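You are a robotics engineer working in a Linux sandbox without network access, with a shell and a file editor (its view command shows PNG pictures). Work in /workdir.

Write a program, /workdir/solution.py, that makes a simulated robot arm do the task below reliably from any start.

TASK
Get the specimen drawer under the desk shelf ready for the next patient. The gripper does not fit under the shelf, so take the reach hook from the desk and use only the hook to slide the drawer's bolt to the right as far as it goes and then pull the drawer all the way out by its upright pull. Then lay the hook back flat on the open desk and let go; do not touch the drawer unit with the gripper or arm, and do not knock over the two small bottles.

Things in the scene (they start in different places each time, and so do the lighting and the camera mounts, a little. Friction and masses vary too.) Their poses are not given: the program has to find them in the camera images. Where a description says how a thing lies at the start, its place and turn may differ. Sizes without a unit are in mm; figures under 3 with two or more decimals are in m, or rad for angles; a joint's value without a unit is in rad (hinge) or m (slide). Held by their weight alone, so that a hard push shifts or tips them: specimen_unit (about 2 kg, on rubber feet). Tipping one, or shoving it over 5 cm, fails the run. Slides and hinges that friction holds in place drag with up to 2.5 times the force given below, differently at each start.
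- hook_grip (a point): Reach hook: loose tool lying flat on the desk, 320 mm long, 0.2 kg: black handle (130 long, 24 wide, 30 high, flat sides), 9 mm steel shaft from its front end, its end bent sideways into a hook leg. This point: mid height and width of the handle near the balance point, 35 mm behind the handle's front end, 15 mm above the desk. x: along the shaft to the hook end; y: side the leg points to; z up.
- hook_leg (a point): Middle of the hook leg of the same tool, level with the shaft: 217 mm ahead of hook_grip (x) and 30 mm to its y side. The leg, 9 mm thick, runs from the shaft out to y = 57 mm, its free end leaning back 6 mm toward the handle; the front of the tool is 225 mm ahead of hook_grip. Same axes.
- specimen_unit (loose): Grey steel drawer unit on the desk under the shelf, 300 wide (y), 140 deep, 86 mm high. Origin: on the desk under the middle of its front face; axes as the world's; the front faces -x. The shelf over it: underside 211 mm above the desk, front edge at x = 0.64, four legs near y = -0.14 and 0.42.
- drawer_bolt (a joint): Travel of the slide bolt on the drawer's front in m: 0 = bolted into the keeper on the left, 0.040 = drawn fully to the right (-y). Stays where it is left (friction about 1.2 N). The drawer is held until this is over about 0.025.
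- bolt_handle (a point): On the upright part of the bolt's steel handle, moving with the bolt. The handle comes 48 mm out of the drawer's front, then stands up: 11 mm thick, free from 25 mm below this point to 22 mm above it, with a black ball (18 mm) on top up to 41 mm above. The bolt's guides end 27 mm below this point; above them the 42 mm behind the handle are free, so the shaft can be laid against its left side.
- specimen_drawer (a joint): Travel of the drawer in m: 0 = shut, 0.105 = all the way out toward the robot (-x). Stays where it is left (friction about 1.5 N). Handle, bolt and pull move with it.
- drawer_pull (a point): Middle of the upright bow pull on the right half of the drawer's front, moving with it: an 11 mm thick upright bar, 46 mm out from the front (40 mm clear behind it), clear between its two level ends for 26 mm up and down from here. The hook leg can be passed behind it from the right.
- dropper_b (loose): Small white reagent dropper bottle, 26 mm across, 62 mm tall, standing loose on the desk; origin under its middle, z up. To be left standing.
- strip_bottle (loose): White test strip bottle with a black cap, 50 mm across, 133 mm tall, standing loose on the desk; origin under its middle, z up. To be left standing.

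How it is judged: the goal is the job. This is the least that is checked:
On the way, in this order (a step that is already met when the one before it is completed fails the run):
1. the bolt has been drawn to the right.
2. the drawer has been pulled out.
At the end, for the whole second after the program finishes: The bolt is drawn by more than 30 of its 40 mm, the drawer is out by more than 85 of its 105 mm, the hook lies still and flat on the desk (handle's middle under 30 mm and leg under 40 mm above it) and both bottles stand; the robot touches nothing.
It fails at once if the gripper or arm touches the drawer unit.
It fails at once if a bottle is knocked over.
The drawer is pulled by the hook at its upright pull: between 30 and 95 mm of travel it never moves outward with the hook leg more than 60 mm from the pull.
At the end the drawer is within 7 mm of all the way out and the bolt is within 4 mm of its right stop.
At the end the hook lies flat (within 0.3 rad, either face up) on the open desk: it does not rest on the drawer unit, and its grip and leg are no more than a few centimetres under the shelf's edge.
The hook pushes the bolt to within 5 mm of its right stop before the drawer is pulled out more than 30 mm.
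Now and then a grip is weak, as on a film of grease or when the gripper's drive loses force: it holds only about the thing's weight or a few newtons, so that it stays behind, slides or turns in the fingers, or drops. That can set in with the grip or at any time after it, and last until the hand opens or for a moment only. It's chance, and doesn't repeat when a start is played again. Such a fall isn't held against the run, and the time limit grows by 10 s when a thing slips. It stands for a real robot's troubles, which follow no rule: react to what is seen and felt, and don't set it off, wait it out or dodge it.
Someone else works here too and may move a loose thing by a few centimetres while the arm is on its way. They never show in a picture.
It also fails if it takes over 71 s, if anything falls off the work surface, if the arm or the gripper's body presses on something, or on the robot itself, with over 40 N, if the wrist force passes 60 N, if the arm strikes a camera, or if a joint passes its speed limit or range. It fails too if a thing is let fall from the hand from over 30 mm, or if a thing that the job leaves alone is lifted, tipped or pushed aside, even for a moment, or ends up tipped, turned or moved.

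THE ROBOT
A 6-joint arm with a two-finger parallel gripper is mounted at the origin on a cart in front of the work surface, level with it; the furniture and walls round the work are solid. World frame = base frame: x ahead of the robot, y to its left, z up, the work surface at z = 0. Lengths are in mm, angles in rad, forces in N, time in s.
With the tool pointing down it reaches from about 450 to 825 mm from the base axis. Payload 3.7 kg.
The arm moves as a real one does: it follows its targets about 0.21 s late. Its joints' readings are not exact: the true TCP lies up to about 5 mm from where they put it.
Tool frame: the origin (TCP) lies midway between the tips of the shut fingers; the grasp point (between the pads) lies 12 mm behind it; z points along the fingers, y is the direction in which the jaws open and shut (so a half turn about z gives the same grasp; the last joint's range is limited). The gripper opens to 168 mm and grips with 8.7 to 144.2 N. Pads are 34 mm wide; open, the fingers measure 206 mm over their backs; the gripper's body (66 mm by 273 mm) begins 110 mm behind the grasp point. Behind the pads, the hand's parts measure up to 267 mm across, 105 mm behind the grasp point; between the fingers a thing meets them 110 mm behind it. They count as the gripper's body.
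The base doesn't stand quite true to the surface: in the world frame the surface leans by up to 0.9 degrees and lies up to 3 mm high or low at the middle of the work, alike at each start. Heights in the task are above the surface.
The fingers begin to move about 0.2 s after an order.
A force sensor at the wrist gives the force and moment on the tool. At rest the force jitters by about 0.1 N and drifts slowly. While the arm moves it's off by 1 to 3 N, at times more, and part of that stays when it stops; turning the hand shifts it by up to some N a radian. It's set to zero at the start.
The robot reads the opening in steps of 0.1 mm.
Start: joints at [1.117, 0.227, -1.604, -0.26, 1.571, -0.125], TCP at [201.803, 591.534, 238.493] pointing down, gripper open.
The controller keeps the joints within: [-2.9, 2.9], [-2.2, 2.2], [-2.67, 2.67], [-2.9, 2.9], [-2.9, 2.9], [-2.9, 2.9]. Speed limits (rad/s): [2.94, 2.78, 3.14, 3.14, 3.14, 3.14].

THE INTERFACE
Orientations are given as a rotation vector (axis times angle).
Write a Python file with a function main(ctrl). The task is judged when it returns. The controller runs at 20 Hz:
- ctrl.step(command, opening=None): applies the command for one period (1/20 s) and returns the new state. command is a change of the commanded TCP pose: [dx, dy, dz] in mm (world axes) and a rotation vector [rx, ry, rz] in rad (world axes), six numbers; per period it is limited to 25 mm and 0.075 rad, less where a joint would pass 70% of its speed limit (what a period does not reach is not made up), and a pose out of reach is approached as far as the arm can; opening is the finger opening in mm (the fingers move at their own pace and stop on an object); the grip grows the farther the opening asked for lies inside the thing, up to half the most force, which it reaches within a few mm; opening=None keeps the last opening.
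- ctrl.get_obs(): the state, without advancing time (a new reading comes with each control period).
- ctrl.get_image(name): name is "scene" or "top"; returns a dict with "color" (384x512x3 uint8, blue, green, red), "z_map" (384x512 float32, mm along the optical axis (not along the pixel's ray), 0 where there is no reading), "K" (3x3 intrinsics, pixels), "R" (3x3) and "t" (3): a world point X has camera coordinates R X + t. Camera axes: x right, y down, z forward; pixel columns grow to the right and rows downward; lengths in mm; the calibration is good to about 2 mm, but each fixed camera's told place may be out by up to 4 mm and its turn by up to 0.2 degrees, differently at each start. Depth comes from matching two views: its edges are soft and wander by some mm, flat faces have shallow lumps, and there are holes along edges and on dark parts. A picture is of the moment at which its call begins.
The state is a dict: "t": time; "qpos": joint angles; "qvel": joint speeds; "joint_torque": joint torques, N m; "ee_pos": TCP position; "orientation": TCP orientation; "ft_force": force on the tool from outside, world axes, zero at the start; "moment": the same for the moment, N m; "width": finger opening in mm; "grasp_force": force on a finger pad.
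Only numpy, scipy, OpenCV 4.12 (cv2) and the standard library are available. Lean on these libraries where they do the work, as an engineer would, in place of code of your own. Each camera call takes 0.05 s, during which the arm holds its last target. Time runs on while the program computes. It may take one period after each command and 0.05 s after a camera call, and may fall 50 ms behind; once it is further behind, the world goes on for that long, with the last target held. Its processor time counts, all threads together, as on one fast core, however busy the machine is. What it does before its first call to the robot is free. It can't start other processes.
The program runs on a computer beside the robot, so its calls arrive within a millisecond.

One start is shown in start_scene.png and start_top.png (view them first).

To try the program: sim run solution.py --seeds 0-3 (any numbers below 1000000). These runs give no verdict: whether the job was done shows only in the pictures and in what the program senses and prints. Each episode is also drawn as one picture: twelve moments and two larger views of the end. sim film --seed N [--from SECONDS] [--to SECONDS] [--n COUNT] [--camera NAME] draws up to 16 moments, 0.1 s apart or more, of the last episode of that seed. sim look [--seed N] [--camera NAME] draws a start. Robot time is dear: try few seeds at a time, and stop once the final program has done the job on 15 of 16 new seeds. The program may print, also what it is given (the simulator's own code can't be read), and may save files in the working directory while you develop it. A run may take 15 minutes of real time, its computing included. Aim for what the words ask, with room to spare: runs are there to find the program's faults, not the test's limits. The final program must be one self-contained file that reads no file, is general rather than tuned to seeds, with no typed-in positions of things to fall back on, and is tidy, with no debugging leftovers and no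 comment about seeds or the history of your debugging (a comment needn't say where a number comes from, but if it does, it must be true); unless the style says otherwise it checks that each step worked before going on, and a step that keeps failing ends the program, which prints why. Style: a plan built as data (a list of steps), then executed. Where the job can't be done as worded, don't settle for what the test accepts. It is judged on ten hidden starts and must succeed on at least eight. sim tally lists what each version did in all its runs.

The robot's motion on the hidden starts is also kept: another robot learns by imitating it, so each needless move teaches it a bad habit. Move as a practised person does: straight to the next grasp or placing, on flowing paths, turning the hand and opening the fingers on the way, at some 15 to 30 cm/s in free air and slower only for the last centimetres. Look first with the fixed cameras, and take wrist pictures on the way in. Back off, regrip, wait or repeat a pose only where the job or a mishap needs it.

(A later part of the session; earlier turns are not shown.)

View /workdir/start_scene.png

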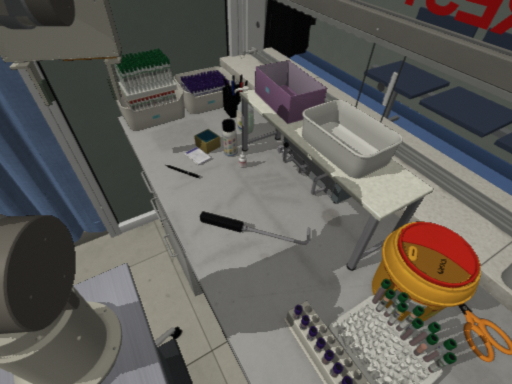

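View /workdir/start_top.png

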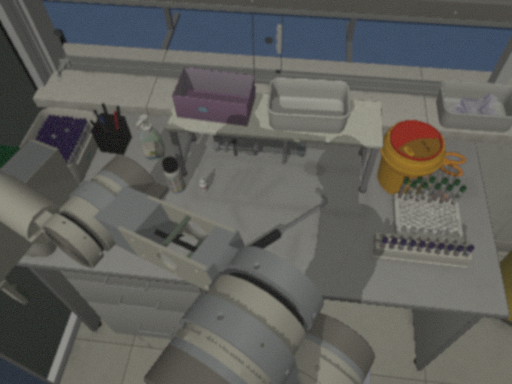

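```bash
cd /workdir; cat > f.py <<'E'
import pickle,sys,numpy as np
np.set_printoptions(precision=2,suppress=True,linewidth=220)
L,I=pickle.load(open(f'logs/log_{sys.argv[1]}.pkl','rb'))
for r in sys.argv[2:]:
    a,b=map(float,r.split('-'));print()
    for l in L:
        if a<=l['t']<=b:print('%.2f'%l['t'],l['ee_pos'].round(1),l['cmd'][:3].round(1),l['ft_force'].round(1),l['moment'],round(l['width'],1),round(l['grasp_force']))
E
python3 f.py 23012 7-8.9 10.9-14.7 15.6-17
```

View /workdir/pics/film_24_0.png

```text

7.03 [509.8 278.   92.1] [ 1.9 -1.7 -0.1] [ 1.8 -1.2 -2.4] [-0.04 -0.54 -0.02] 23.8 72
7.08 [513.4 277.8  91.8] [ 1.2 -2.2 -0.1] [ 1.6 -0.4 -2.4] [-0.04 -0.55 -0.02] 23.8 72
7.13 [516.4 277.1  91.5] [ 0.4 -2.7 -0.1] [ 1.2 -0.1 -2.1] [-0.01 -0.57 -0.03] 23.8 72
7.18 [518.9 275.8  91.2] [-0.  -2.8 -0. ] [ 1.3 -0.  -2.4] [-0.02 -0.57 -0.02] 23.8 72
7.23 [520.7 274.   91.1] [-0.  -2.8 -0. ] [ 1.6  0.2 -3. ] [-0.03 -0.56 -0.02] 23.8 72
7.28 [522.  271.8  91.2] [-0.  -2.8 -0. ] [ 0.9 -0.9 -2.8] [-0.09 -0.46 -0.  ] 23.8 72
7.33 [523.2 269.5  91.4] [-0.  -2.8 -0. ] [ 1.7 -0.9 -2.3] [-0.06 -0.54 -0.01] 23.8 72
7.38 [523.9 267.   91.6] [-0.  -2.8 -0. ] [ 1.4 -0.6 -2.1] [-0.06 -0.56 -0.01] 23.8 72
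7.43 [524.  264.4  91.6] [-0.  -2.8 -0. ] [ 0.6  1.1 -2.5] [ 0.45 -0.43  0.33] 23.8 72
7.48 [524.1 261.9  91.6] [-0.  -2.8 -0. ] [ 0.6  1.4 -2.7] [ 0.5  -0.36  0.33] 23.8 72
7.53 [524.1 259.3  91.6] [-0.  -2.8 -0. ] [ 0.6  1.8 -2.9] [ 0.56 -0.31  0.33] 23.8 72
7.58 [524.1 256.6  91.6] [-0.  -2.8 -0. ] [ 1.   1.4 -3.1] [ 0.53 -0.32  0.34] 23.8 72
7.63 [524.2 253.7  91.6] [-0.  -2.6 -0. ] [ 0.3  1.3 -2.9] [ 0.53 -0.34  0.34] 23.8 72
7.68 [524.3 250.8  91.5] [-0.  -2.3 -0. ] [-0.2  1.2 -2.5] [ 0.52 -0.34  0.33] 23.8 72
7.73 [524.4 248.   91.4] [-0. -2. -0.] [ 0.2  1.6 -2.5] [ 0.52 -0.35  0.34] 23.8 72
7.78 [524.4 245.3  91.4] [-0.  -1.8 -0. ] [ 0.7  1.5 -2.7] [ 0.49 -0.38  0.34] 23.8 72
7.83 [524.5 242.8  91.3] [-0.  -1.5 -0. ] [ 0.6  1.2 -2.4] [ 0.49 -0.38  0.34] 23.8 72
7.88 [524.5 240.5  91.3] [-0.  -1.3 -0. ] [ 0.6  1.2 -2. ] [ 0.47 -0.37  0.32] 23.8 72
7.93 [524.5 238.5  91.2] [-0. -1. -0.] [ 0.5  1.6 -2.2] [ 0.48 -0.39  0.33] 23.8 72
7.98 [524.5 236.7  91.1] [-0. -1. -0.] [ 0.1  0.7 -2.4] [ 0.47 -0.39  0.33] 23.8 72
8.03 [524.5 235.2  91.1] [-0. -1. -0.] [ 0.5  0.7 -2.5] [ 0.47 -0.42  0.31] 23.8 72
8.08 [524.5 233.9  91.1] [-0. -1. -0.] [ 0.7  1.2 -2.2] [ 0.47 -0.44  0.33] 23.8 72
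8.13 [524.5 232.8  91. ] [-0. -1. -0.] [ 0.6  0.9 -2.4] [ 0.49 -0.47  0.32] 23.8 72
8.18 [524.5 231.7  91. ] [-0. -1. -0.] [ 0.7  1.3 -2.2] [ 0.49 -0.51  0.32] 23.8 72
8.23 [524.5 230.6  90.9] [-0. -1. -0.] [ 0.8  1.1 -1.8] [ 0.48 -0.53  0.32] 23.8 72
8.28 [524.4 229.6  90.9] [-0. -1. -0.] [ 1.   1.1 -2.2] [ 0.49 -0.55  0.32] 23.8 72
8.33 [524.4 228.6  90.9] [-0. -1. -0.] [ 1.1  1.4 -2. ] [ 0.8  -0.56  0.52] 23.8 72
8.38 [524.4 227.8  90.9] [-0. -1. -0.] [ 0.7  4.5 -2.1] [ 1.56 -0.55  0.94] 23.8 72
8.43 [524.4 227.2  91. ] [-0. -1. -0.] [ 1.4  6.3 -2.6] [ 2.1  -0.71  1.23] 23.8 72
8.48 [524.3 226.5  91. ] [0.  5.6 0.4] [ 1.8  7.3 -2.9] [ 2.26 -0.77  1.28] 23.8 72
8.53 [524.2 225.9  91. ] [0.  1.1 0. ] [ 0.7  4.9 -3.2] [ 1.73 -0.4   1.12] 23.8 72
8.63 [524.1 226.3  91.1] [-1.1  1.3  0. ] [ 1.5  2.7 -3.7] [ 1.1  -0.56  0.67] 23.8 72
8.68 [524.2 226.8  91.2] [-2.3  1.3  0. ] [ 1.   1.5 -3.4] [ 0.68 -0.38  0.42] 23.8 72
8.73 [524.  227.4  91.2] [-3.4  1.3  0.1] [ 2.   0.  -2.2] [ 0.21 -0.61  0.17] 23.8 72
8.78 [523.5 228.1  91.1] [-4.6  1.3  0.1] [ 2.8 -1.1 -2.1] [-0.13 -0.63 -0.01] 23.8 72
8.83 [522.  229.2  90.8] [-5.7  1.3  0.1] [ 2.1 -0.9 -2.9] [-0.09 -0.64 -0.01] 23.8 72
8.88 [519.3 230.4  90.4] [-6.9  0.7  0.1] [ 2.  -1.  -3.1] [-0.08 -0.64 -0.  ] 23.8 72

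10.93 [524.4  97.3  65.9] [-1.4  2.6  0.1] [ 1.5 -1.5 -2.9] [-0.12 -0.5  -0.02] 23.8 72
10.98 [523.9 101.7  65.8] [-1.7  1.8  0. ] [ 1.6 -0.9 -2.6] [-0.1  -0.52 -0.02] 23.8 72
11.03 [523.1 105.4  65.7] [-2.1  1.1  0. ] [ 1.5 -1.  -2. ] [-0.09 -0.51 -0.03] 23.8 72
11.08 [522.2 108.5  65.6] [-2.5  0.3  0. ] [ 1.5 -0.9 -3. ] [-0.08 -0.54 -0.03] 23.8 72
11.13 [520.7 110.9  65.4] [-2.7 -0.   0. ] [ 1.2 -0.8 -2.6] [-0.08 -0.54 -0.04] 23.8 72
11.18 [518.8 112.5  65.2] [-2.9 -0.   0. ] [ 0.9 -0.3 -3.3] [-0.09 -0.52 -0.03] 23.8 72
11.23 [516.6 113.5  65.2] [-3.2 -0.   0. ] [ 1.  -0.2 -2.8] [-0.12 -0.52 -0.02] 23.8 72
11.28 [514.3 114.   65.4] [-3.4 -0.   0. ] [ 0.8 -0.9 -2.7] [-0.15 -0.51 -0.02] 23.8 72
11.33 [511.9 114.3  65.8] [-3.6 -0.   0. ] [ 3.9 -1.7 -3.4] [-0.28 -1.39 -0.03] 23.8 72
11.38 [509.5 114.4  66.3] [-3.8 -0.   0. ] [ 5.4 -1.7 -3.3] [-0.22 -1.55 -0.01] 23.8 72
11.43 [506.5 114.4  66.5] [-4. -0.  0.] [ 5.6 -1.7 -4.2] [-0.21 -1.56 -0.02] 23.8 72
11.48 [503.  114.5  66.5] [-4. -0.  0.] [ 5.3 -1.3 -4.2] [-0.24 -1.55 -0.03] 23.8 72
11.53 [499.3 114.6  66.5] [-4. -0.  0.] [ 5.  -1.9 -3.5] [-0.29 -1.58 -0.06] 23.8 72
11.58 [495.5 114.6  66.5] [-4. -0.  0.] [ 4.8 -1.6 -3.4] [-0.35 -1.58 -0.11] 23.8 72
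11.63 [491.6 114.7  66.5] [-4. -0.  0.] [ 4.9 -2.5 -2.2] [-0.43 -1.57 -0.14] 23.8 72
11.68 [487.7 114.7  66.5] [-4. -0.  0.] [ 5.  -2.8 -2.4] [-0.43 -1.6  -0.12] 23.8 72
11.73 [483.7 114.8  66.5] [-4. -0.  0.] [ 5.7 -2.8 -2.7] [-0.48 -1.6  -0.19] 23.8 72
11.78 [479.7 114.9  66.6] [-4. -0.  0.] [ 5.3 -2.7 -2.7] [-0.44 -1.63 -0.16] 23.8 72
11.83 [475.7 115.   66.6] [-4. -0.  0.] [ 4.6 -2.6 -3. ] [-0.49 -1.61 -0.19] 23.8 72
11.88 [471.7 115.   66.6] [-4. -0.  0.] [ 4.7 -2.6 -3.3] [-0.43 -1.62 -0.13] 23.8 72
11.93 [467.7 115.1  66.6] [-4. -0.  0.] [ 6.  -2.7 -2.7] [-0.46 -1.63 -0.17] 23.8 72
11.98 [463.7 115.1  66.6] [-4. -0.  0.] [ 5.3 -2.4 -2.7] [-0.49 -1.64 -0.18] 23.8 72
12.03 [459.7 115.1  66.7] [-4. -0.  0.] [ 4.8 -2.8 -3.3] [-0.49 -1.63 -0.19] 23.8 72
12.08 [455.7 115.1  66.7] [-4. -0.  0.] [ 5.3 -2.1 -3. ] [-0.49 -1.64 -0.19] 23.8 72
12.13 [451.7 115.1  66.7] [-4. -0.  0.] [ 5.1 -2.4 -3.2] [-0.51 -1.63 -0.19] 23.8 72
12.18 [447.6 115.2  66.7] [-4. -0.  0.] [ 5.3 -2.  -2.6] [-0.43 -1.63 -0.14] 23.8 72
12.23 [443.6 115.2  66.8] [-3.6 -0.   0. ] [ 4.9 -1.9 -2.5] [-0.45 -1.62 -0.16] 23.8 72
12.28 [439.6 115.2  66.8] [-3.1 -0.   0. ] [ 4.9 -1.7 -3.2] [-0.45 -1.59 -0.15] 23.8 72
12.33 [435.7 115.2  66.8] [-2.7 -0.   0. ] [ 4.8 -1.7 -2.6] [-0.45 -1.55 -0.16] 23.8 72
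12.38 [432.1 115.2  66.9] [-2.3 -0.   0. ] [ 4.2 -1.7 -3.4] [-0.45 -1.49 -0.16] 23.8 72
12.43 [428.7 115.3  67. ] [-1.9 -0.   0. ] [ 4.1 -1.5 -2.9] [-0.38 -1.45 -0.12] 23.8 72
12.48 [425.7 115.3  67.1] [-1.4 -0.   0. ] [ 4.1 -1.3 -3. ] [-0.38 -1.41 -0.11] 23.8 72
12.53 [423.2 115.3  67.1] [-1. -0.  0.] [ 4.2 -0.7 -2.8] [-0.32 -1.43 -0.09] 23.8 72
12.58 [421.  115.3  67.2] [-1. -0.  0.] [ 4.4 -1.3 -3.3] [-0.31 -1.42 -0.07] 23.8 72
12.63 [419.1 115.3  67.1] [-1. -0.  0.] [ 4.  -1.3 -2.8] [-0.3  -1.42 -0.06] 23.8 72
12.68 [417.6 115.3  67.1] [-1. -0.  0.] [ 4.3 -1.8 -3.1] [-0.28 -1.48 -0.05] 23.8 72
12.73 [416.3 115.3  67. ] [-1. -0.  0.] [ 4.5 -1.6 -2.6] [-0.25 -1.56 -0.05] 23.8 72
12.78 [415.1 115.3  67. ] [-1. -0.  0.] [ 4.4 -1.2 -2.4] [-0.22 -1.6  -0.02] 23.8 72
12.83 [413.9 115.3  66.9] [-1. -0.  0.] [ 4.5 -1.2 -2.1] [-0.21 -1.64 -0.01] 23.8 72
12.88 [412.8 115.3  66.9] [-1. -0.  0.] [ 4.5 -1.1 -2.4] [-0.2  -1.61 -0.01] 23.8 72
12.93 [411.7 115.3  66.8] [-1. -0.  0.] [ 4.7 -1.3 -2.6] [-0.19 -1.59 -0.  ] 23.8 72
12.98 [410.7 115.3  66.9] [-1. -0.  0.] [ 4.8 -1.5 -2.4] [-0.18 -1.6   0.01] 23.8 72
13.03 [409.6 115.3  66.9] [-1. -0.  0.] [ 4.8 -1.3 -2.5] [-0.17 -1.58  0.02] 23.8 72
13.08 [408.6 115.3  66.9] [-1. -0.  0.] [ 5.2 -1.  -2.5] [-0.17 -1.57  0.03] 23.8 72
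13.13 [407.7 115.3  67. ] [-1. -0.  0.] [ 8.4 -1.2 -4.1] [-0.21 -2.62  0.04] 23.8 72
13.18 [406.9 115.3  67.2] [-1. -0.  0.] [ 8.4 -0.5 -3.4] [-0.04 -2.44  0.1 ] 23.8 72
13.23 [406.  115.4  67.3] [-1. -0.  0.] [ 8.4 -0.5 -3.8] [-0.   -2.46  0.12] 23.8 72
13.28 [405.1 115.4  67.3] [-1. -0.  0.] [ 8.1 -0.7 -4.1] [-0.02 -2.42  0.11] 23.8 72
13.33 [404.1 115.4  67.4] [-1. -0.  0.] [ 8.2 -0.8 -3.9] [-0.05 -2.42  0.12] 23.8 72
13.38 [403.1 115.4  67.4] [-1. -0.  0.] [ 8.5 -0.8 -3.9] [-0.05 -2.45  0.11] 23.8 72
13.43 [402.1 115.4  67.4] [-1. -0.  0.] [ 8.1 -0.4 -3.4] [-0.02 -2.44  0.11] 23.8 72
13.48 [401.2 115.4  67.4] [-1. -0.  0.] [ 8.  -0.2 -3.8] [ 0.01 -2.42  0.13] 23.8 72
13.53 [400.2 115.4  67.5] [-0.9 -0.   0. ] [ 8.2  0.1 -4.2] [ 0.04 -2.38  0.14] 23.8 72
13.58 [399.3 115.4  67.5] [-0.7 -0.   0. ] [ 7.8 -0.5 -3.9] [ 0.  -2.3  0.1] 23.8 72
13.63 [398.4 115.4  67.6] [-0.6 -0.   0. ] [ 7.8 -0.8 -4.2] [-0.08 -2.38  0.07] 23.8 72
13.68 [397.6 115.4  67.7] [-0.4 -0.   0. ] [ 9.  -0.4 -3.9] [ 0.05 -2.61  0.17] 23.8 72
13.73 [397.  115.4  67.8] [-0.3 -0.   0. ] [ 8.6 -0.5 -3.5] [-0.03 -2.6   0.1 ] 23.8 72
13.78 [396.4 115.5  67.9] [-0.1 -0.   0. ] [ 9.  -0.3 -3.3] [ 0.08 -2.67  0.16] 23.8 72
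13.83 [395.9 115.5  68. ] [0. 0. 0.] [ 8.5 -0.2 -3.6] [ 0.16 -2.59  0.21] 23.8 72
13.88 [395.5 115.5  68. ] [0. 0. 0.] [ 8.8 -0.6 -3.3] [-0.02 -2.74  0.09] 23.8 72
13.93 [395.3 115.5  68. ] [0. 0. 0.] [ 9.  -0.4 -3.2] [ 0.03 -2.76  0.13] 23.8 72
13.98 [395.1 115.5  68.1] [0. 0. 0.] [ 9.  -0.2 -3.1] [ 0.08 -2.76  0.17] 23.8 72
14.03 [395.  115.5  68.1] [0. 0. 0.] [ 9.2  0.  -3.2] [ 0.12 -2.79  0.19] 23.8 72
14.08 [395.  115.5  68. ] [0. 0. 0.] [ 9.3  0.  -3.1] [ 0.13 -2.84  0.19] 23.8 72
14.13 [394.9 115.5  68. ] [0. 0. 0.] [ 9.5  0.1 -3.3] [ 0.14 -2.88  0.19] 23.8 72
14.23 [394.9 115.5  68. ] [2.4 0.5 1. ] [ 9.6 -0.  -3.2] [ 0.14 -2.92  0.2 ] 23.8 72
14.28 [394.9 115.5  68. ] [ 1.3 -0.6 -0. ] [ 9.7 -0.2 -3.3] [ 0.08 -2.95  0.19] 23.8 72
14.33 [394.9 115.6  68. ] [ 1.3 -1.7 -0. ] [ 8.9 -0.5 -3.3] [-0.02 -2.78  0.1 ] 23.8 72
14.38 [395.1 115.6  68. ] [ 1.3 -2.9 -0.1] [ 3.9 -0.8 -2.4] [-0.02 -1.38  0.08] 23.8 72
14.43 [395.6 115.5  67.9] [ 1.4 -4.  -0.1] [ 1.1 -0.3 -2.8] [-0.08 -0.63 -0.03] 23.8 72
14.48 [396.4 114.7  67.8] [ 1.4 -5.1 -0.1] [ 0.9  0.3 -2.4] [-0.01 -0.58 -0.03] 23.8 72
14.53 [397.6 112.7  67.7] [ 1.4 -6.3 -0.1] [ 1.1  0.4 -2.3] [-0.02 -0.44 -0.03] 23.8 72
14.58 [399.  109.5  67.5] [ 0.  -7.2 -0.6] [ 1.1  0.2 -3.2] [-0.01 -0.44 -0.04] 23.8 72
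14.63 [400.5 105.2  67.3] [-0.7 -6.7 -1.1] [ 1.5 -0.3 -2.6] [-0.02 -0.53 -0.02] 23.8 72
14.68 [401.6  99.8  67.1] [-1.1 -5.7 -1.6] [ 0.9 -0.3 -2.8] [-0.08 -0.47 -0.02] 23.8 72

15.63 [409.5  58.7  17.2] [-0.  0. -1.] [ 1.1 -2.  -2.9] [-0.18 -0.14 -0.01] 23.8 72
15.68 [409.9  58.9  16.2] [-0.  0. -1.] [ 1.3 -1.8 -2.9] [-0.17 -0.14 -0.02] 23.8 72
15.73 [410.3  59.2  15.3] [-0.  0. -1.] [ 1.4 -1.6 -2.3] [-0.17 -0.15 -0.01] 23.8 72
15.78 [410.5  59.4  14.5] [-0.  0. -1.] [ 1.2 -1.4 -2.4] [-0.17 -0.14 -0.01] 23.8 72
15.83 [410.7  59.6  13.5] [-0.  0. -1.] [ 1.  -1.5 -2.3] [-0.17 -0.13 -0.02] 23.8 72
15.88 [410.7  59.8  12.5] [-0.  0. -1.] [ 1.1 -1.6 -2.5] [-0.17 -0.14 -0.01] 23.8 72
15.93 [410.6  59.9  11.4] [-0.  0. -1.] [ 0.9 -1.6 -2.6] [-0.15 -0.13 -0.01] 23.8 72
15.98 [410.5  60.   10.2] [-0.  0. -1.] [ 0.  -1.5 -0.4] [-0.19 -0.05 -0.  ] 23.8 72
16.03 [411.5  60.    9.9] [-0.  0. -1.] [-7.2 -0.  28.6] [ 0.18  1.67 -0.03] 23.8 72
16.08 [412.6  60.1   9.8] [ 1.5 -0.1  5.4] [-11.7   0.8  47.6] [0.65 3.12 0.06] 23.8 72
16.13 [413.5  60.1   9.8] [0. 0. 0.] [-15.8   0.9  62.7] [0.8  4.37 0.15] 23.8 72
16.18 [413.7  60.2   9.8] [0. 0. 0.] [-4.3 -1.4 34.8] [0.1  1.06 0.11] 23.8 72
16.23 [413.4  60.1   9.9] [0. 0. 0.] [ 5.  -1.9 11.5] [-0.2  -1.49 -0.04] 23.8 72
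16.28 [412.1  60.1   9.4] [0. 0. 0.] [ 0.5 -2.  -0.3] [-0.14 -0.02 -0.01] 27.2 0
16.33 [411.7  60.1   9.5] [0. 0. 0.] [ 0.3 -1.7 -0.3] [-0.12 -0.02 -0.01] 33.4 0
16.38 [411.7  60.1   9.7] [0. 0. 0.] [ 0.5 -1.8  0.2] [-0.12 -0.07 -0.02] 40.7 0
16.43 [411.6  60.1   9.8] [ 0.  -0.   1.1] [ 0.5 -2.   0.2] [-0.12 -0.08 -0.02] 48.3 0
16.48 [411.4  60.2   9.8] [ 0.6  0.1 -5.2] [ 0.9 -1.8 -0.2] [-0.12 -0.08 -0.01] 55.3 0
16.53 [411.4  60.1   9.8] [0. 0. 0.] [ 0.9 -1.8  0.5] [-0.13 -0.09 -0.01] 58.4 0
16.58 [411.9  60.1   9.7] [0. 0. 0.] [ 0.7 -1.8  0.6] [-0.13 -0.08 -0.02] 59.4 0
16.63 [412.1  60.2   8.9] [0. 0. 0.] [ 1.2 -1.7  0.6] [-0.11 -0.1  -0.01] 59.9 0
16.68 [411.7  60.2   7.5] [0. 0. 0.] [ 0.3 -1.6 -0.1] [-0.13 -0.08 -0.02] 59.9 0
16.73 [411.1  60.2   6.1] [0. 0. 0.] [ 0.7 -1.3 -0.5] [-0.13 -0.05 -0.02] 60.0 0
16.78 [410.8  60.3   5.4] [0. 0. 0.] [ 0.4 -1.7 -0.6] [-0.12 -0.03 -0.02] 60.0 0
16.83 [411.   60.3   5.2] [0. 0. 0.] [ 0.7 -1.7 -0.4] [-0.13 -0.07 -0.01] 60.0 0
```

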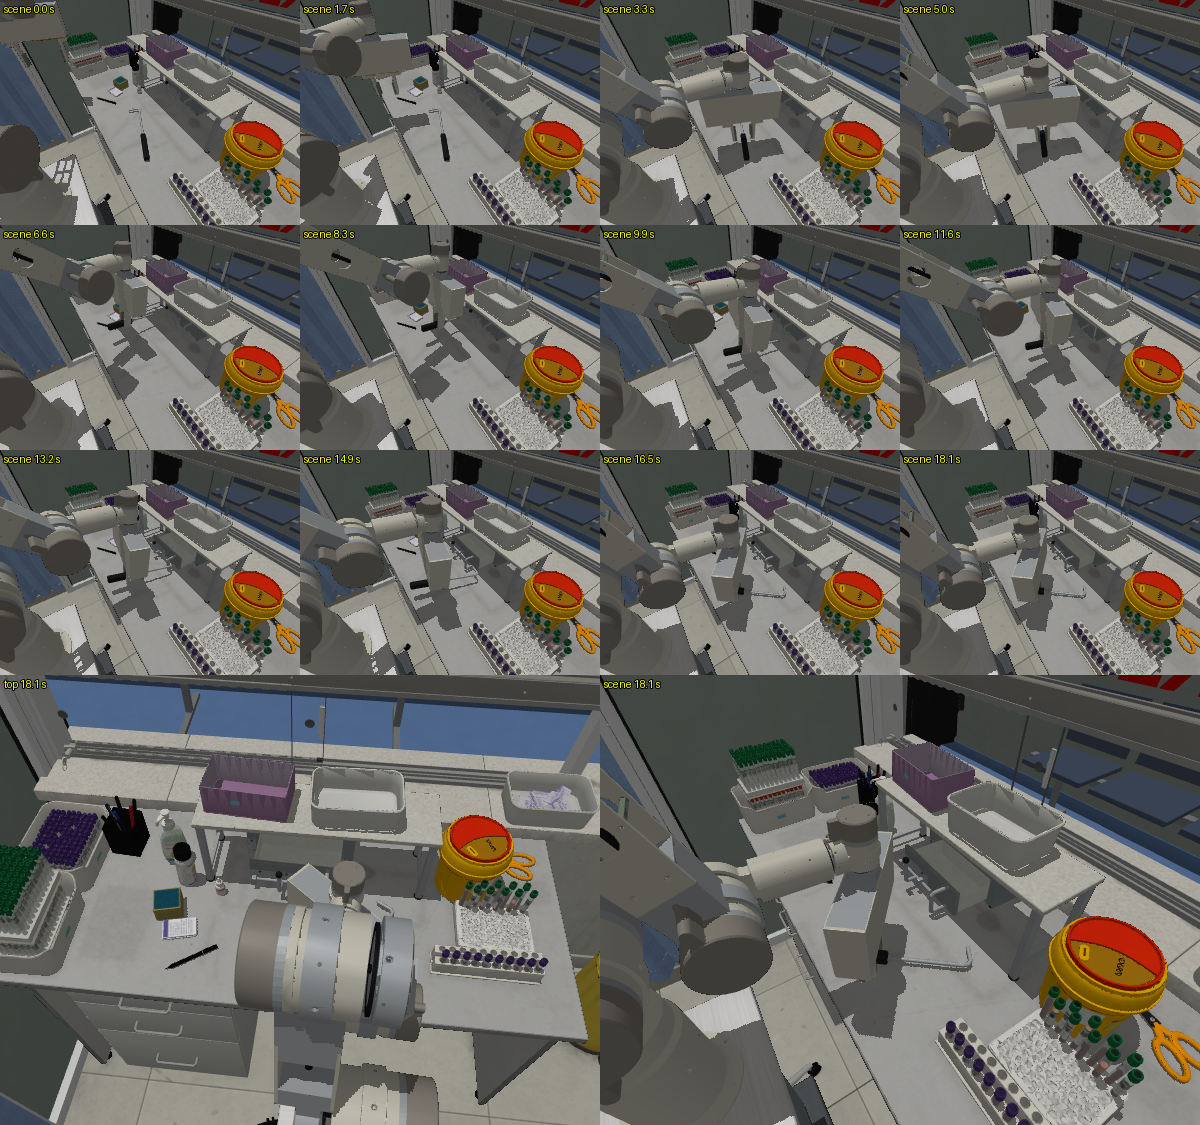

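```bash
cd /workdir; python3 - <<'E'
from ed import *
rep('from itertools import product\n','from itertools import product\n',
'TIPS_BELOW_GRIP = 8. ','TIPS_BELOW_GRIP = 5. ',
'FAST, BRISK, NEAR, CREEP = 250., 160., 80., 20.      # mm/s','FAST, BRISK, NEAR, SLOW, CREEP = 250., 160., 100., 50., 14.      # mm/s',
'BOLT_TRAVEL, DRAWER_TRAVEL = 40., 105.\n','BOLT_TRAVEL, DRAWER_TRAVEL = 40., 105.\nBOLT_DRAG, DRAWER_DRAG = 3., 3.75    # the most friction there can be, N\n',
'JAW_SPEED = 150.\n','JAW_SPEED = 150.\nFIRM_GRIP = 25.                      # N on a pad\n',
'''    """The hook moved in the fingers or left them."""
''','''    """The hook moved in the fingers or left them."""


class HookAstray(Failure):
    """The hook was let go, but does not lie flat on the open desk."""


class DrawerShort(Failure):
    """The hook was let go, but the drawer is not all the way out."""
''',
'''

Unit = namedtuple("Unit", "front bolt pull")


def grid''','''

def grid''',
'''class Desk:''','''Unit = namedtuple("Unit", "front bolt pull")     # x of the drawer's front, bolt_handle, drawer_pull


class Desk:''',
'def update(self, view, hook):','def update(self, view, hook):','points[raised], 22))','points[raised], 26))')
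between('def hand_balls','def held_balls','''BODY_EDGES = np.array([*product((-BODY_HALF[0], BODY_HALF[0]), (-BODY_HALF[1], BODY_HALF[1]),
                                np.linspace(*BODY_Z, 9), [0])])
BODY_UNDERSIDE = np.array([*product((-BODY_HALF[0], 0, BODY_HALF[0]),
                                    np.linspace(-BODY_HALF[1], BODY_HALF[1], 11), BODY_Z[:1], [0])])


def finger_balls(opening):
    return np.array([*product((-8, 8), (-opening / 2 - 9, opening / 2 + 9), (10, 35, 60, 90), [11])])


def hand_balls(opening):
    return np.vstack([BODY_EDGES, BODY_UNDERSIDE, finger_balls(opening)])


''')
rep('''15, 0]''','''15, 0]''') if 0 else None
between('    def unit_points','    def darkest','''    def unit_points(self, y_range):
        """Raised points under the shelf's edge, without those smeared along that edge."""
        x, y, z = self.points.T
        points = self.points[(x > SHELF_X - 70) & (y > y_range[0]) & (y < y_range[1]) & (z > 8) & (z < 125)]
        return points[self.onto_plane(points, SHELF_X)[:, 2] < SHELF_Z - 6]

    def drawer_front(self, y_range):
        """x of the drawer's front: the depth at which most upright surface is seen."""
        x, _, z = self.unit_points(y_range).T
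        x = x[(z > 14) & (z < 75) & (x > SHELF_X - 15)]
        if len(x) < 40:
            return None
        x = x[abs(x - peaks(x, 2.5)[0]) < 6]
        return np.median(x) if len(x) >= 30 else None

    def find_unit(self, y_range=BETWEEN_SHELF_LEGS):
        """The drawer's front and the two bars before it; None unless all are seen."""
        front = self.drawer_front(y_range)
        if front is None:
            return None
        points = self.unit_points(y_range)
        out = front - points[:, 0]
        bars = self.onto_plane(points[(out > 32) & (out < 60)], front - PULL_OUT)
        low = bars[bars[:, 2] < 65, 1]
        spots = peaks(low, 4)[:4] if len(low) else []
        pairs = [sorted((a, b)) for i, b in enumerate(spots) for a in spots[:i] if 95 < abs(a - b) < 190]
        if not pairs:
            return None
        pull_y, bolt_y = pairs[0]
        pull = bars[abs(bars[:, 1] - pull_y) < 8]
        ball = self.darkest(front - BOLT_OUT, bolt_y)
        if ball is None or len(pull) < 15:
            return None
        pull_z = np.percentile(pull[:, 2], [3, 97]).mean()
        return Unit(front, ball - [0, 0, BALL_ABOVE], np.array([front - PULL_OUT, pull_y, pull_z]))

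''')
rep('SHELF_X, SHELF_Z = 640., 211.\n','SHELF_X, SHELF_Z = 640., 211.\nBETWEEN_SHELF_LEGS = (-110., 390.)\n')
between('# ---------------------------------------------------------------- motion',None,'''# ---------------------------------------------------------------- motion

class Arm:
    """Leads the hand along waypoints. The target is a running mean of the latest goals,
    which rounds the corners and lets one move flow into the next."""
    FLIP = np.diag([1., -1, -1])

    def __init__(self, ctrl, desk):
        self.ctrl = ctrl
        self.level, self.offset = desk.level, desk.offset + [0, 0, desk.camera_error]
        self.obs = ctrl.get_obs()
        self.recent = deque([self.obs], maxlen=40)
        self.sent = self.obs["ee_pos"], Rotation.from_rotvec(self.obs["orientation"])
        self.opening = None
        self.holding = False         # the hook is between the fingers
        self.firm = False            # and has not slipped since it was gripped
        self.hold(self.pose())

    def pose(self):
        turn = self.level @ Rotation.from_rotvec(self.obs["orientation"]).as_matrix() @ self.FLIP
        return np.r_[self.level @ self.obs["ee_pos"] + self.offset,
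                     Rotation.from_matrix(turn).as_euler("ZYX")[:2]]

    def latest(self, key, count):
        return np.array([obs[key] for obs in list(self.recent)[-count:]])

    def hold(self, pose):
        """Give up the rest of the move and hold this pose."""
        self.goal = self.target = pose
        self.trail = deque([pose] * BLEND_PERIODS, maxlen=BLEND_PERIODS)

    def tick(self):
        """One control period toward the goal."""
        self.trail.append(self.goal)
        self.target = np.mean(self.trail, axis=0)
        position, turn = self.sent
        wanted = Rotation.from_matrix(self.level.T @ rotation(self.target) @ self.FLIP)
        move = self.level.T @ (self.target[:3] - self.offset) - position
        spin = (wanted * turn.inv()).as_rotvec()
        move *= 20 / max(20, np.linalg.norm(move))
        spin *= .07 / max(.07, np.linalg.norm(spin))
        self.sent = position + move, Rotation.from_rotvec(spin) * turn
        self.obs = self.ctrl.step(np.r_[move, spin], self.opening)
        self.recent.append(self.obs)
        self.watch_grip()

    def watch_grip(self):
        excess = self.obs["width"] - 2 * HANDLE_HALF[1]
        if self.holding and excess < -4:
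            self.holding = self.firm = False
            raise Slip("the hook left the fingers")
        if self.firm and (excess > 4 or self.latest("grasp_force", 5).max() < FIRM_GRIP):
            raise Slip("the grip gave way")

    def watch_force(self):
        push = self.obs["ft_force"] - np.median(self.latest("ft_force", 40), axis=0)
        if np.linalg.norm(push) > BUMP_FORCE:
            self.hold(shifted(self.pose(), *(4 * push / np.linalg.norm(push))))
            self.wait(8)
            raise Failure("bumped into something")

    def wait(self, periods):
        for _ in range(periods):
            self.tick()

    def advance(self, until):
        self.tick()
        if until and until():
            return True
        self.watch_force()
        return False

    def follow(self, path, until=None):
        """Follow (pose, speed) waypoints without stopping at the end; True if `until` cut in."""
        spare = 0.
        for pose, speed in path:
            start = self.goal
            duration, elapsed = travel(start, pose) / speed, PERIOD - spare
            while elapsed < duration:
                self.goal = start + (pose - start) * elapsed / duration
                if self.advance(until):
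                    return True
                elapsed += PERIOD
            self.goal, spare = pose, duration - (elapsed - PERIOD)
        return False

    def arrive(self, path=(), until=None, within=2.):
        """Follow waypoints and let the arm catch up; True if `until` cut in."""
        if self.follow(path, until):
            return True
        for _ in range(30):
            if travel(self.pose(), self.goal) < within:
                return False
            if self.advance(until):
                return True
        self.sent = self.obs["ee_pos"], Rotation.from_rotvec(self.obs["orientation"])
        self.hold(self.pose())
        raise Failure("the arm did not reach its target")

    def lift_gauge(self):
        """A reading of the upward force that has come onto the hand since this call."""
        calm = self.latest("ft_force", 6)[:, 2].mean()
        return lambda: self.obs["ft_force"][2] - calm

    def push_gauge(self, point, direction):
        """A reading of the push that a point, given in the hand's frame, has come to exert.

        It is taken from the wrist's moment, which over this lever is far steadier than its force.
        """
        lever = rotation(self.goal) @ (point - [0, 0, WRIST_ABOVE_TCP]) / 1000
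        axis = np.cross(lever, direction)
        calm = self.latest("moment", 4).mean(axis=0)
        return lambda: (calm - self.obs["moment"]) @ axis / (axis @ axis)


# ---------------------------------------------------------------- the job

# Hand poses over the handle, around it and at the close; the opening; where the hook then lies.
Grasp = namedtuple("Grasp", "above entry final opening drawn")


def grasps(hook):
    """Ways to take the handle, the plainest first.

    Near the shelf the hand's long body has no room over the handle. The hand then comes down
    off centre with one finger just behind the handle, turned and leaning away from the shelf
    if need be, and draws the hook in as the jaws close.
    """
    along = np.array([np.cos(hook[3]), np.sin(hook[3]), 0])
    across = np.cross(along, [0, 0, 1])
    across *= -np.copysign(1, across[0])
    grip = np.r_[hook[:2], max(hook[2] - 2, HANDLE_HALF[2]) - TIPS_BELOW_GRIP]
    gap = HANDLE_HALF[1] + 11
    skews = (0, .25, -.25, .5, -.5)
    draws = [(0, 0), *product(range(4, 61, 4), skews), (-20, 0), (-40, 0), (-60, 0)]
    for (ahead, lean), (draw, skew) in product(((0, 0), (12, 0), (12, .18)), draws):
        entry = np.r_[grip + ahead * along + draw * across + [0, 0, PAD_HALF * lean], hook[3], lean]
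        slide = draw * skew * along
        yield Grasp(shifted(entry, z=55), entry, shifted(entry, *slide),
                    max(OPEN_WIDTH, 2 * (abs(draw) + gap)), shifted(hook, *(draw * across + slide)))
    slants = [(0, .25), (.25, .3), (.45, .4), (.65, .5), (.85, .55)]
    for (turn, lean), side, draw, skew in product(slants, (1, -1), range(64, 170, 12), skews[:3]):
        yaw = hook[3] + side * turn
        jaws = np.array([-np.sin(yaw), np.cos(yaw), 0])
        jaws *= np.sign(jaws @ across)
        far_pad = grip - across * (gap + (PAD_HALF + 20 * lean) * np.sin(turn))
        entry = np.r_[far_pad + jaws * MAX_OPENING / 2 + [0, 0, PAD_HALF * lean],
                      yaw, -lean * np.sign(np.cos(yaw))]
        drag = draw * (across + skew * along)
        yield Grasp(np.r_[place(entry, [0, 0, 60])[0], entry[3:]], entry,
                    np.r_[grip + drag, hook[3], 0], MAX_OPENING, shifted(hook, *drag))


class Job:
    """What is known about the scene, and the steps that change it."""

    def __init__(self, ctrl):
        self.ctrl = ctrl
        self.obstacles = Obstacles()
        self.desk = self.arm = None
        self.hook = None             # pose of the hook, while it is known to lie there
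        self.grip = None             # pose of the hook in the hand
        self.grip_seen = False       # the grip is measured, not just planned
        self.hooked = False          # the leg is behind the pull
        self.unit = None
        self.bolted_gap = None       # from pull to bolt handle before the bolt was pushed
        self.shut_front = None       # x of the drawer's front before it was pulled

    # -- looking

    def look(self):
        return View(self.ctrl.get_image("scene"), self.desk, self.arm.pose())

    def survey(self):
        image = self.ctrl.get_image("scene")
        self.desk = Desk(image)
        self.arm = Arm(self.ctrl, self.desk)
        view = View(image, self.desk, self.arm.pose())
        self.hook, self.unit = view.find_hook(), view.find_unit()
        if self.hook is None:
            raise Failure("the hook is not seen")
        if self.unit is None:
            raise Failure("the drawer's bolt and pull are not seen")
        self.obstacles.update(view, self.hook)

    def update_unit(self, view):
        """Take the unit's place from this picture; False if it is not in full view."""
        if self.shut_front is None:
            unit = view.find_unit()
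        else:
            unit = view.find_unit((self.unit.pull[1] - 30, self.unit.bolt[1] + 30))
        self.unit = unit or self.unit
        return unit is not None

    def update_drawer(self, view):
        """Take the drawer's travel from the part of its front around the pull."""
        unit = self.unit
        front = view.drawer_front((unit.pull[1] - 35, unit.pull[1] + 80))
        if front is None:
            return False
        shift = np.array([front - unit.front, 0, 0])
        self.unit = Unit(front, unit.bolt + shift, unit.pull + shift)
        return True

    def bolt_drawn(self):
        return self.bolted_gap - (self.unit.bolt - self.unit.pull)[1]

    def drawer_out(self):
        return self.shut_front - self.unit.front

    def check_grip(self, view, shaft_in_view=True):
        """Measure where the hook sits in the hand; a shift since the last time is a slip."""
        grip = view.held_hook(self.grip)
        if grip is None:
            if shaft_in_view:
                raise Slip("the hook is not seen in the hand")
            return
        shift = np.linalg.norm(place(grip, LEG) - place(self.grip, LEG))
        slipped = shift > (14 if self.grip_seen and shaft_in_view else 32)
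        if slipped or shaft_in_view:
            self.grip, self.grip_seen = grip, True
        if slipped:
            raise Slip(f"the hook's leg shifted {shift:.0f} mm in the hand")

    # -- picking the hook up

    def choose_grasp(self):
        """The first grasp that keeps the margins, or else the one that comes closest to them."""
        slack = self.obstacles.slack
        options = list(grasps(self.hook))
        above, entry, final = (np.array(poses) for poses in list(zip(*options))[:3])
        best, best_slack = None, -7
        possible = in_reach(above) & in_reach(entry) & in_reach(final) & \\
            (np.minimum(slack(entry, BODY_EDGES), slack(final, BODY_EDGES)) > best_slack)
        lying = slack(self.hook, HOOK_BALLS)
        for grasp in (options[index] for index in np.flatnonzero(possible)):
            if lying < -MARGIN and travel(self.hook, grasp.drawn) > 8:
                continue             # the hook touches something and must not be dragged
            least = min(slack(np.linspace(self.hook, grasp.drawn, 6), HOOK_BALLS).min() - min(lying - 3, -8),
                        slack(np.linspace(grasp.above, grasp.entry, 3), hand_balls(grasp.opening)).min(),
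                        slack(np.linspace(grasp.entry, grasp.final, 6), hand_balls(OPEN_WIDTH)).min())
            if least >= 0:
                return grasp
            if least > best_slack:
                best, best_slack = grasp, least
        if best is None:
            raise Failure("there is no room to take the handle")
        return best

    def scene_changed(self, ahead, balls):
        """Look again on the way in: has the hook been moved, or something put in the way?"""
        view = self.look()
        hook = view.track_hook(self.hook)
        if hook is None:
            if view.hook_evidence(self.hook)[1] < .2:
                return False         # hidden by the hand
            self.hook = None
            raise Failure("the hook is no longer where it was")
        self.arm.tick()
        self.obstacles.update(view, hook)
        if np.hypot(*(hook - self.hook)[:2]) > 7 or abs(wrap(hook[3] - self.hook[3])) > .12:
            self.hook = hook
            return True
        return self.obstacles.slack(np.linspace(self.arm.goal, ahead, 12), balls).min() < -12

    def reach_for_handle(self):
        """Bring the open fingers to just over the handle, planning anew if the scene changes."""
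        arm = self.arm
        for _ in range(MAX_TRIES):
            grasp = self.choose_grasp()
            arm.opening, balls = grasp.opening, hand_balls(grasp.opening)
            via, above = self.obstacles.route(arm.goal, grasp.above, balls)
            lower = (above + grasp.entry) / 2
            for pose, speed, ahead in ((via, FAST, above), (above, FAST, lower), (lower, NEAR, grasp.entry)):
                arm.follow([(pose, speed)])
                if self.scene_changed(ahead, balls):
                    arm.goal = shifted(arm.goal, z=max(0, above[2] - arm.goal[2]))
                    break
            else:
                return grasp
        raise Failure("the scene keeps changing")

    def pick_up(self):
        arm = self.arm
        if self.hook is None:
            self.let_go()
        grasp = self.reach_for_handle()
        self.hook = None
        lift = arm.lift_gauge()
        if arm.arrive([(grasp.entry, NEAR * .7)], lambda: lift() > 6, within=7):
            arm.hold(shifted(arm.pose(), z=3))
            if arm.goal[2] > grasp.entry[2] + 12:
                raise Failure("a finger came down on something")
        self.draw_in(shifted(grasp.final, z=arm.goal[2] - grasp.entry[2]))
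        arm.opening = GRIP_OPENING
        for _ in range(40):
            arm.tick()
            if np.ptp(arm.latest("width", 2)) < .3 and abs(arm.obs["width"] - 2 * HANDLE_HALF[1]) < 3:
                break
        else:
            raise Failure(f"the fingers closed to {arm.obs['width']:.0f} mm, not on the handle")
        self.grip, self.grip_seen = grip_of(arm.pose(), grasp.drawn), False
        arm.holding = arm.firm = True
        x, y, _ = local(grasp.drawn, self.unit.pull)
        self.hooked = ROD_BEND[0] - 50 < x < ROD_BEND[0] and 0 < y < ROD_END[1] + 8

    def draw_in(self, final):
        """Move to the final grasp pose with the jaws closing in step."""
        arm = self.arm
        length, wide, narrow = travel(arm.goal, final), arm.opening, 36

        def close_in_step():
            arm.opening = np.interp(travel(arm.target, final), [0, length], [narrow, wide])

        if length > 3:
            arm.follow([(final, min(BRISK, length * JAW_SPEED / (wide - narrow)))], close_in_step)

    # -- working with the hook

    def hand_for(self, point, target, yaw):
        """The hand pose that brings a point of the held hook to a target."""
        hand = np.array([0, 0, 0, yaw, max(WORK_PITCH, -self.grip[4])])
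        return shifted(hand, *(target - place(hand, place(self.grip, point))[0]))

    def hook_end(self):
        """The hook's bend and tip at the hand's present goal."""
        return place(held_pose(self.arm.goal, self.grip), [ROD_BEND, ROD_END])

    def at_unit(self):
        return self.hooked or self.hook_end()[:, 0].max() > self.unit.pull[0] - 15

    def lift_hook(self):
        """Lift the hook off the desk, or off the part of the unit that it has fallen on."""
        bend, unit = self.hook_end()[0], self.unit
        by_bolt = self.at_unit() and not self.hooked and bend[1] > unit.pull[1]
        rise = (unit.bolt[2] if by_bolt else unit.pull[2] - 8) - bend[2]
        if rise > 6:
            self.arm.follow([(shifted(self.arm.goal, z=rise), BRISK)])

    def unhook(self):
        """Take the leg out from behind the pull, to the right."""
        if self.hooked:
            here = self.arm.goal
            aside = self.unit.pull[1] - BAR_RADIUS - 20 - self.hook_end()[1, 1]
            self.arm.follow([(shifted(here, x=5, y=-3), NEAR), (shifted(here, x=6, y=aside), BRISK)])
            self.hooked = False

    def back_out(self):
        """Bring the hook's end into the free air in front of both bars."""
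        self.lift_hook()
        self.unhook()
        if self.at_unit():
            back = self.unit.bolt[0] - 32 - self.hook_end()[:, 0].max()
            self.arm.follow([(shifted(self.arm.goal, x=back), BRISK)])

    def route_to(self, goal):
        return [(pose, FAST) for pose in self.obstacles.route(self.arm.goal, goal, held_balls(self.grip))]

    def slide(self, point, direction, stroke, drag, watch=None):
        """Push a slide along with a point of the hook; True if it was felt to reach its stop.

        The unit itself gives way at little more than a slide's friction, so the stop is expected
        a stroke from the first touch, crept up to, and known by a rise over the sliding force.
        """
        arm, start = self.arm, self.arm.goal
        push = arm.push_gauge(place(self.grip, point)[0], direction)
        sliding = []

        def along(distance):
            return shifted(start, *(distance * direction))

        def progress(pose):
            return (pose - start)[:3] @ direction

        def stopped():
            force = push()
            if force > drag + 1.4 or (len(sliding) > 3 and force > np.median(sliding[-12:]) + 1.3):
                return True
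            sliding.append(force)
            if watch:
                watch(progress(arm.pose()) - touch)
            return False

        if not arm.arrive([(along(40), SLOW if stroke > 30 else CREEP * 1.5)], lambda: push() > .6):
            raise Failure("the hook met nothing")
        touch = progress(arm.pose()) - 1
        nearly = max(touch + stroke - 12, progress(arm.goal))
        felt = arm.arrive([(along(nearly), NEAR if stroke > 60 else SLOW),
                           (along(max(touch + stroke + 6, nearly)), CREEP)], stopped)
        arm.hold(shifted(arm.pose(), *-direction))
        return felt

    def draw_bolt(self):
        arm = self.arm

        def by_bolt(depth):
            return self.hand_for(ROD_BEND, self.unit.bolt + [depth, 24, 0], 0)

        self.back_out()
        arm.follow(self.route_to(by_bolt(-42))[:1])
        view = self.look()
        self.check_grip(view, shaft_in_view=False)
        arm.tick()
        self.update_unit(view)
        self.obstacles.update(view, held_pose(view.hand, self.grip))
        arm.follow(self.route_to(by_bolt(-42)) + [(by_bolt(0), NEAR)])
        view = self.look()
        self.check_grip(view)
        self.update_unit(view)
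        if travel(arm.goal, by_bolt(0)) > 15:
            arm.hold(arm.pose())
            arm.follow([(by_bolt(-30), BRISK)])
        arm.follow([(by_bolt(25), NEAR)])
        if self.bolted_gap is None:
            self.bolted_gap = (self.unit.bolt - self.unit.pull)[1]
        felt = self.slide(ROD_BEND, np.array([0, -1., 0]), BOLT_TRAVEL - self.bolt_drawn(), BOLT_DRAG)
        arm.follow([(shifted(arm.goal, y=8), NEAR)])
        if not (self.update_unit(self.look()) or self.update_unit(self.look())):
            raise Failure("the bolt is not seen")
        if not felt or self.bolt_drawn() < BOLT_TRAVEL - 13:
            raise Failure(f"the bolt did not reach its stop ({self.bolt_drawn():.0f} mm drawn)")

    def pull_drawer(self):
        arm = self.arm
        seat = (ROD_BEND + ROD_END) / 2      # where the pull bears on the leg

        def by_pull(depth, aside):
            return self.hand_for(seat, self.unit.pull + [depth, aside, 0], PULL_YAW)

        if self.hooked:
            self.lift_hook()
        else:
            self.back_out()
            arm.follow([(by_pull(-38, -30), FAST), (by_pull(-30, -56), BRISK), (by_pull(0, -56), NEAR)])
            view = self.look()
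            self.check_grip(view)
            self.update_unit(view)
            if travel(arm.goal, by_pull(0, -56)) > 15:
                arm.hold(arm.pose())
                arm.follow([(by_pull(-30, -56), BRISK)])
            arm.follow([(by_pull(23, -56), NEAR), (by_pull(23, -44), NEAR)])
            self.hooked = True
        arm.follow([(by_pull(23, 0), NEAR)])
        if self.shut_front is None:
            self.shut_front = self.unit.front
        before, checks = self.drawer_out(), deque((25, 60))

        def drawer_keeps_up(pulled):
            if checks and pulled > checks[0]:
                checks.popleft()
                if self.update_drawer(self.look()) and before + pulled - self.drawer_out() > 12:
                    self.grip = shifted(self.grip, x=before + pulled - self.drawer_out())
                    raise Slip("the hook slides out of the fingers")

        felt = self.slide(seat, np.array([-1., 0, 0]), DRAWER_TRAVEL - before, DRAWER_DRAG, drawer_keeps_up)
        arm.tick()
        view = self.look()
        if not self.update_drawer(view):
            raise Failure("the drawer's front is not seen")
        self.obstacles.update(view, held_pose(view.hand, self.grip))
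        if self.drawer_out() < DRAWER_TRAVEL - (7 if felt else 2):
            raise (Failure if felt else Slip)(f"the drawer came out only {self.drawer_out():.0f} mm")

    # -- laying the hook down

    def resting_place(self):
        """The nearest hand pose that lays the hook flat on free desk, out from under the shelf."""
        here = self.arm.goal
        pitch = np.clip(-self.grip[4], 0, .25)
        in_pads = local(self.grip, np.zeros(3))
        level = np.r_[-rotation([0, 0, 0, 0, -pitch]) @ in_pads, 0, -pitch]
        hands = np.r_[here[:2], HANDLE_HALF[2] + in_pads[2], here[3], pitch] + \\
            grid(np.arange(-90, 61, 15), np.arange(-160, 121, 20), [0], np.arange(-1.2, 1.21, .12), [0])
        ends = place(hands, place(level, [ROD_BEND, ROD_END, HANDLE_MID - [HANDLE_HALF[0], 0, 0]]))[..., 0]
        hands = hands[in_reach(hands) & (ends.max(axis=1) < SHELF_X - 20) & (ends.min(axis=1) > DESK_EDGE + 15)]
        hands = hands[np.argsort(travel(here, hands))]
        balls = np.vstack([held_balls(level), finger_balls(OPEN_WIDTH)])
        for batch in np.array_split(hands, len(hands) // 60 + 1):
            free = batch[self.obstacles.slack(batch, balls) > 8]
            if len(free):
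                return free[0]
        raise Failure("there is no free place for the hook")

    def set_down(self):
        arm = self.arm
        if not arm.holding:
            return
        if self.at_unit():
            self.lift_hook()
            self.unhook()
        if not arm.firm:
            arm.arrive(within=15)
            grip = self.look().held_hook(self.grip)
            self.grip = self.grip if grip is None else grip
        if self.at_unit() and self.hook_end()[0, 1] > self.unit.pull[1]:
            self.back_out()
        rest = self.resting_place()
        arm.follow(self.route_to(shifted(rest, z=np.clip(travel(arm.goal, rest), 8, 20))))
        # The desk is hard and the arm stiff: with the grip eased, the handle can yield in the pads.
        arm.firm, arm.opening = False, arm.obs["width"] - EASED_SQUEEZE
        lift = arm.lift_gauge()

        def down():
            low = arm.pose()[2] < rest[2] + 10
            return lift() > (2.5 if low else 8) or arm.latest("grasp_force", 3).max() < .2

        if not arm.arrive([(shifted(rest, z=7), NEAR * .7), (shifted(rest, z=-8), CREEP)], down):
            raise Failure("the desk was not felt under the hook")
        arm.hold(arm.pose())
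        arm.holding = False

    def let_go(self):
        """Open the fingers, lift the hand off and see where the hook lies."""
        arm = self.arm
        arm.opening, self.hooked = max(OPEN_WIDTH, arm.obs["width"]), False
        for _ in range(15):
            if arm.obs["width"] > 2 * HANDLE_HALF[1] + 3:
                break
            arm.tick()
        up = np.r_[arm.goal[:2], max(arm.goal[2], 85), arm.goal[3:]]
        aside = np.r_[np.clip(up[0], 430, 470), up[1] + 40, 190, up[3] / 2, 0]
        for pose in (up, aside):
            arm.arrive([(pose, BRISK)], within=12)
            view = self.look()
            self.hook = view.find_hook()
            if self.hook is not None:
                self.obstacles.update(view, self.hook)
                if not self.update_unit(view) and self.shut_front is not None:
                    self.update_drawer(view)
                return
        raise Failure("the hook is not seen lying with its leg to the left")

    def check_result(self):
        if self.drawer_out() < DRAWER_TRAVEL - 9:
            raise DrawerShort(f"the drawer is out only {self.drawer_out():.0f} mm")
        grip, leg = place(self.hook, [[0, 0, 0], LEG])
        if max(grip[2], leg[2]) > HANDLE_HALF[2] + 9 or max(grip[0], leg[0]) > SHELF_X + 5 or \\
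                self.obstacles.slack(self.hook, HOOK_BALLS) < 3 - MARGIN:
            raise HookAstray("the hook does not lie flat on the open desk")
        if self.bolt_drawn() < BOLT_TRAVEL - 15:
            raise Failure(f"the bolt is drawn only {self.bolt_drawn():.0f} mm")

    def halt(self, failure):
        """Stop where a step went wrong."""
        if self.arm is not None:
            self.arm.hold(self.arm.target)
            self.arm.firm = self.arm.firm and not isinstance(failure, Slip)


# ---------------------------------------------------------------- the plan

# Each action checks its own result. When it fails, the steps listed for that kind of failure
# are carried out, and then the step is tried again.
Step = namedtuple("Step", "name action remedies")


def build_plan():
    pick_up = Step("pick up the hook", Job.pick_up, {})
    set_down = Step("lay the hook down", Job.set_down, {})
    let_go = Step("let go of the hook", Job.let_go, {})
    regrip = {Slip: [set_down, let_go, pick_up]}
    pull_drawer = Step("pull the drawer out", Job.pull_drawer, regrip)
    return [
        Step("find the hook and the drawer", Job.survey, {}),
        pick_up,
        Step("draw the bolt", Job.draw_bolt, regrip),
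        pull_drawer,
        set_down,
        let_go,
        Step("check the result", Job.check_result, {HookAstray: [pick_up, set_down, let_go],
                                                    DrawerShort: [pick_up, pull_drawer, set_down, let_go]}),
    ]


def execute(plan, job):
    steps, failures = deque(plan), Counter()
    while steps:
        step = steps.popleft()
        try:
            step.action(job)
        except Failure as failure:
            job.halt(failure)
            failures[step.name] += 1
            if failures[step.name] == MAX_TRIES:
                print(f"Stopped: could not {step.name}: {failure}.")
                return
            print(f"Trying again to {step.name}: {failure}.")
            steps.extendleft(reversed([*step.remedies.get(type(failure), []), step]))
    print(f"Done: bolt drawn {job.bolt_drawn():.0f} mm, drawer out {job.drawer_out():.0f} mm, hook laid down.")


def main(ctrl):
    execute(build_plan(), Job(ctrl))
''')
rep('MAX_OPENING, GRIP_OPENING = 166., 12.\n','MAX_OPENING, OPEN_WIDTH, GRIP_OPENING = 166., 64., 12.\nEASED_SQUEEZE = 0.5                  # opening inside the handle for a light grip\n',
'BETWEEN_SHELF_LEGS = (-110., 390.)\n','BETWEEN_SHELF_LEGS = (-110., 390.)\n',
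'(ends.min(axis=1) > DESK_EDGE + 15)','(ends.min(axis=1) > self.desk.edge + 10)',
'''        points = points[(x > 330)''','''        self.edge = np.percentile(x[(x > 220) & (abs(y) < 200) & (abs(z) < 12)], 1)
        points = points[(x > 330)''')
E
sed -i "s/^trace(S.Arm,'press'.*/trace(S.Job,'slide',lambda s,a,r:(r,a[2],s.arm.goal))/" dev.py
OMP_NUM_THREADS=1 python3 off.py | sed 's/\] [0-9.]* \[.*|/] /'| awk 'NR%2' | sed -n '7p;12p;16p'; OMP_NUM_THREADS=1 python3 off.py | grep -c room; sim run dev.py --seeds 0
```

```text
6 [551.74  15.55  14.38   1.65   0.  ]  91 68 ms 76 0.25 0.3 166.0 [0. 0. 0. 0. 0.]
11 [531.07 -89.3   14.35   1.95   0.  ]  98 75 ms 38 0.0 0.18 118.0 [0. 0. 0. 0. 0.]
15 [600.17 129.95  14.68  -1.88   0.  ]  89 53 ms 153 -0.6500000000000001 0.5 166.0 [-40.   0.   0.   0.   0.]
0
seed 0: ran (13.48 s, 0.08 s of it while the program computed)
  peaks (forces smoothed over 0.04 s; joint_speed as a share of its limit): {'wrist_N': 8.52, 'joint_speed': 0.39}
  printed:
      0.00 find_hook [440.01  39.37  14.22   1.18   0.  ] 67ms
      0.00 find_unit (762.3, array([714.28, 253.73,  71.57]), array([716.28,  99.03,  48.2 ])) 4ms
      0.00 choose_grasp (array([440.01,  39.37,  10.  ,   1.18,   0.  ]), array([440.01,  39.37,  10.  ,   1.18,   0.  ]), 64.0) 43ms
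      0.00 route [0. 0. 0. 0. 0.] 0ms
      1.38 track_hook [439.03  39.69  14.1    1.18   0.  ] 12ms
      2.73 track_hook [440.07  37.96  14.86   1.18   0.  ] 8ms
      3.08 track_hook [439.91  38.95  14.36   1.18   0.  ] 12ms
      4.58 route [0. 0. 0. 0. 0.] 2ms
      5.23 held_hook [-1.37  5.1   1.69  0.    0.01] 8ms
      5.33 find_unit None 4ms
      5.33 route [0. 0. 0. 0. 0.] 16ms
      6.43 held_hook [-3.93 -4.05  1.4   0.   -0.01] 16ms
      6.43 find_unit (763.4, array([715.38, 255.18,  70.34]), array([717.38,  99.66,  47.06])) 4ms
      8.83 slide (True, np.float64(40.0), array([525.19, 228.73,  89.41,   0.  ,   0.1 ])) 86ms
      8.88 find_unit (762.2, array([714.21, 217.33,  71.36]), array([716.21, 100.19,  47.78])) 0ms
      10.33 held_hook [-2.93 -2.52  3.05  0.   -0.01] 15ms
      10.33 find_unit None 4ms
    Traceback (most recent call last):
      File "/workdir/dev.py", line 26, in main
        try:S.main(REC)
            ~~~~~~^^^^^
      File "/workdir/solution.py", line 1056, in main
        execute(build_plan(), Job(ctrl))
        ~~~~~~~^^^^^^^^^^^^^^^^^^^^^^^^^
      File "/workdir/solution.py", line 1043, in execute
        step.action(job)
        ~~~~~~~~~~~^^^^^
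      File "/workdir/solution.py", line 918, in pull_drawer
        felt = self.slide(seat, np.array([-1., 0, 0]), DRAWER_TRAVEL - before, DRAWER_DRAG, drawer_keeps_up)
      File "/workdir/dev.py", line 15, in g
        t=time.process_time();r=o(self,*a,**k);print('  %.2f'%(REC.L[-1]['t'] if REC.L else 0),name,f(self,a,r),'%.0fms'%((time.process_time()-t)*1e3));return r
                                ~^^^^^^^^^^^^^
      File "/workdir/solution.py", line 851, in slide
        felt = arm.arrive([(along(nearly), NEAR if stroke > 60 else SLOW),
      File "/workdir/solution.py", line 552, in arrive
        if self.follow(path, until):
           ~~~~~~~~~~~^^^^^^^^^^^^^
      File "/workdir/solution.py", line 544, in follow
        if self.advance(until):
           ~~~~~~~~~~~~^^^^^^^
      File "/workdir/solution.py", line 531, in advance
        if until and until():
                     ~~~~~^^
      File "/workdir/solution.py", line 844, in stopped
        watch(progress(arm.pose()) - touch)
        ~~~~~^^^^^^^^^^^^^^^^^^^^^^^^^^^^^^
      File "/workdir/solution.py", line 914, in drawer_keeps_up
        if self.update_drawer(self.look()) and before + pulled - self.drawer_out() > 12:
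           ~~~~~~~~~~~~~~~~~~^^^^^^^^^^^^^
      File "/workdir/dev.py", line 15, in g
        t=time.process_time();r=o(self,*a,**k);print('  %.2f'%(REC.L[-1]['t'] if REC.L else 0),name,f(self,a,r),'%.0fms'%((time.process_time()-t)*1e3));return r
                                                                                                    ~^^^^^^^^^^
      File "/workdir/dev.py", line 20, in <lambda>
        trace(S.Job,'update_drawer',lambda s,a,r:s.shut.front-s.unit.front)
                                                 ^^^^^^
    AttributeError: 'Job' object has no attribute 'shut'
    log_23012.pkl
seed 0 drawn, picture: /workdir/pics/film_25_0.png
1 run
```

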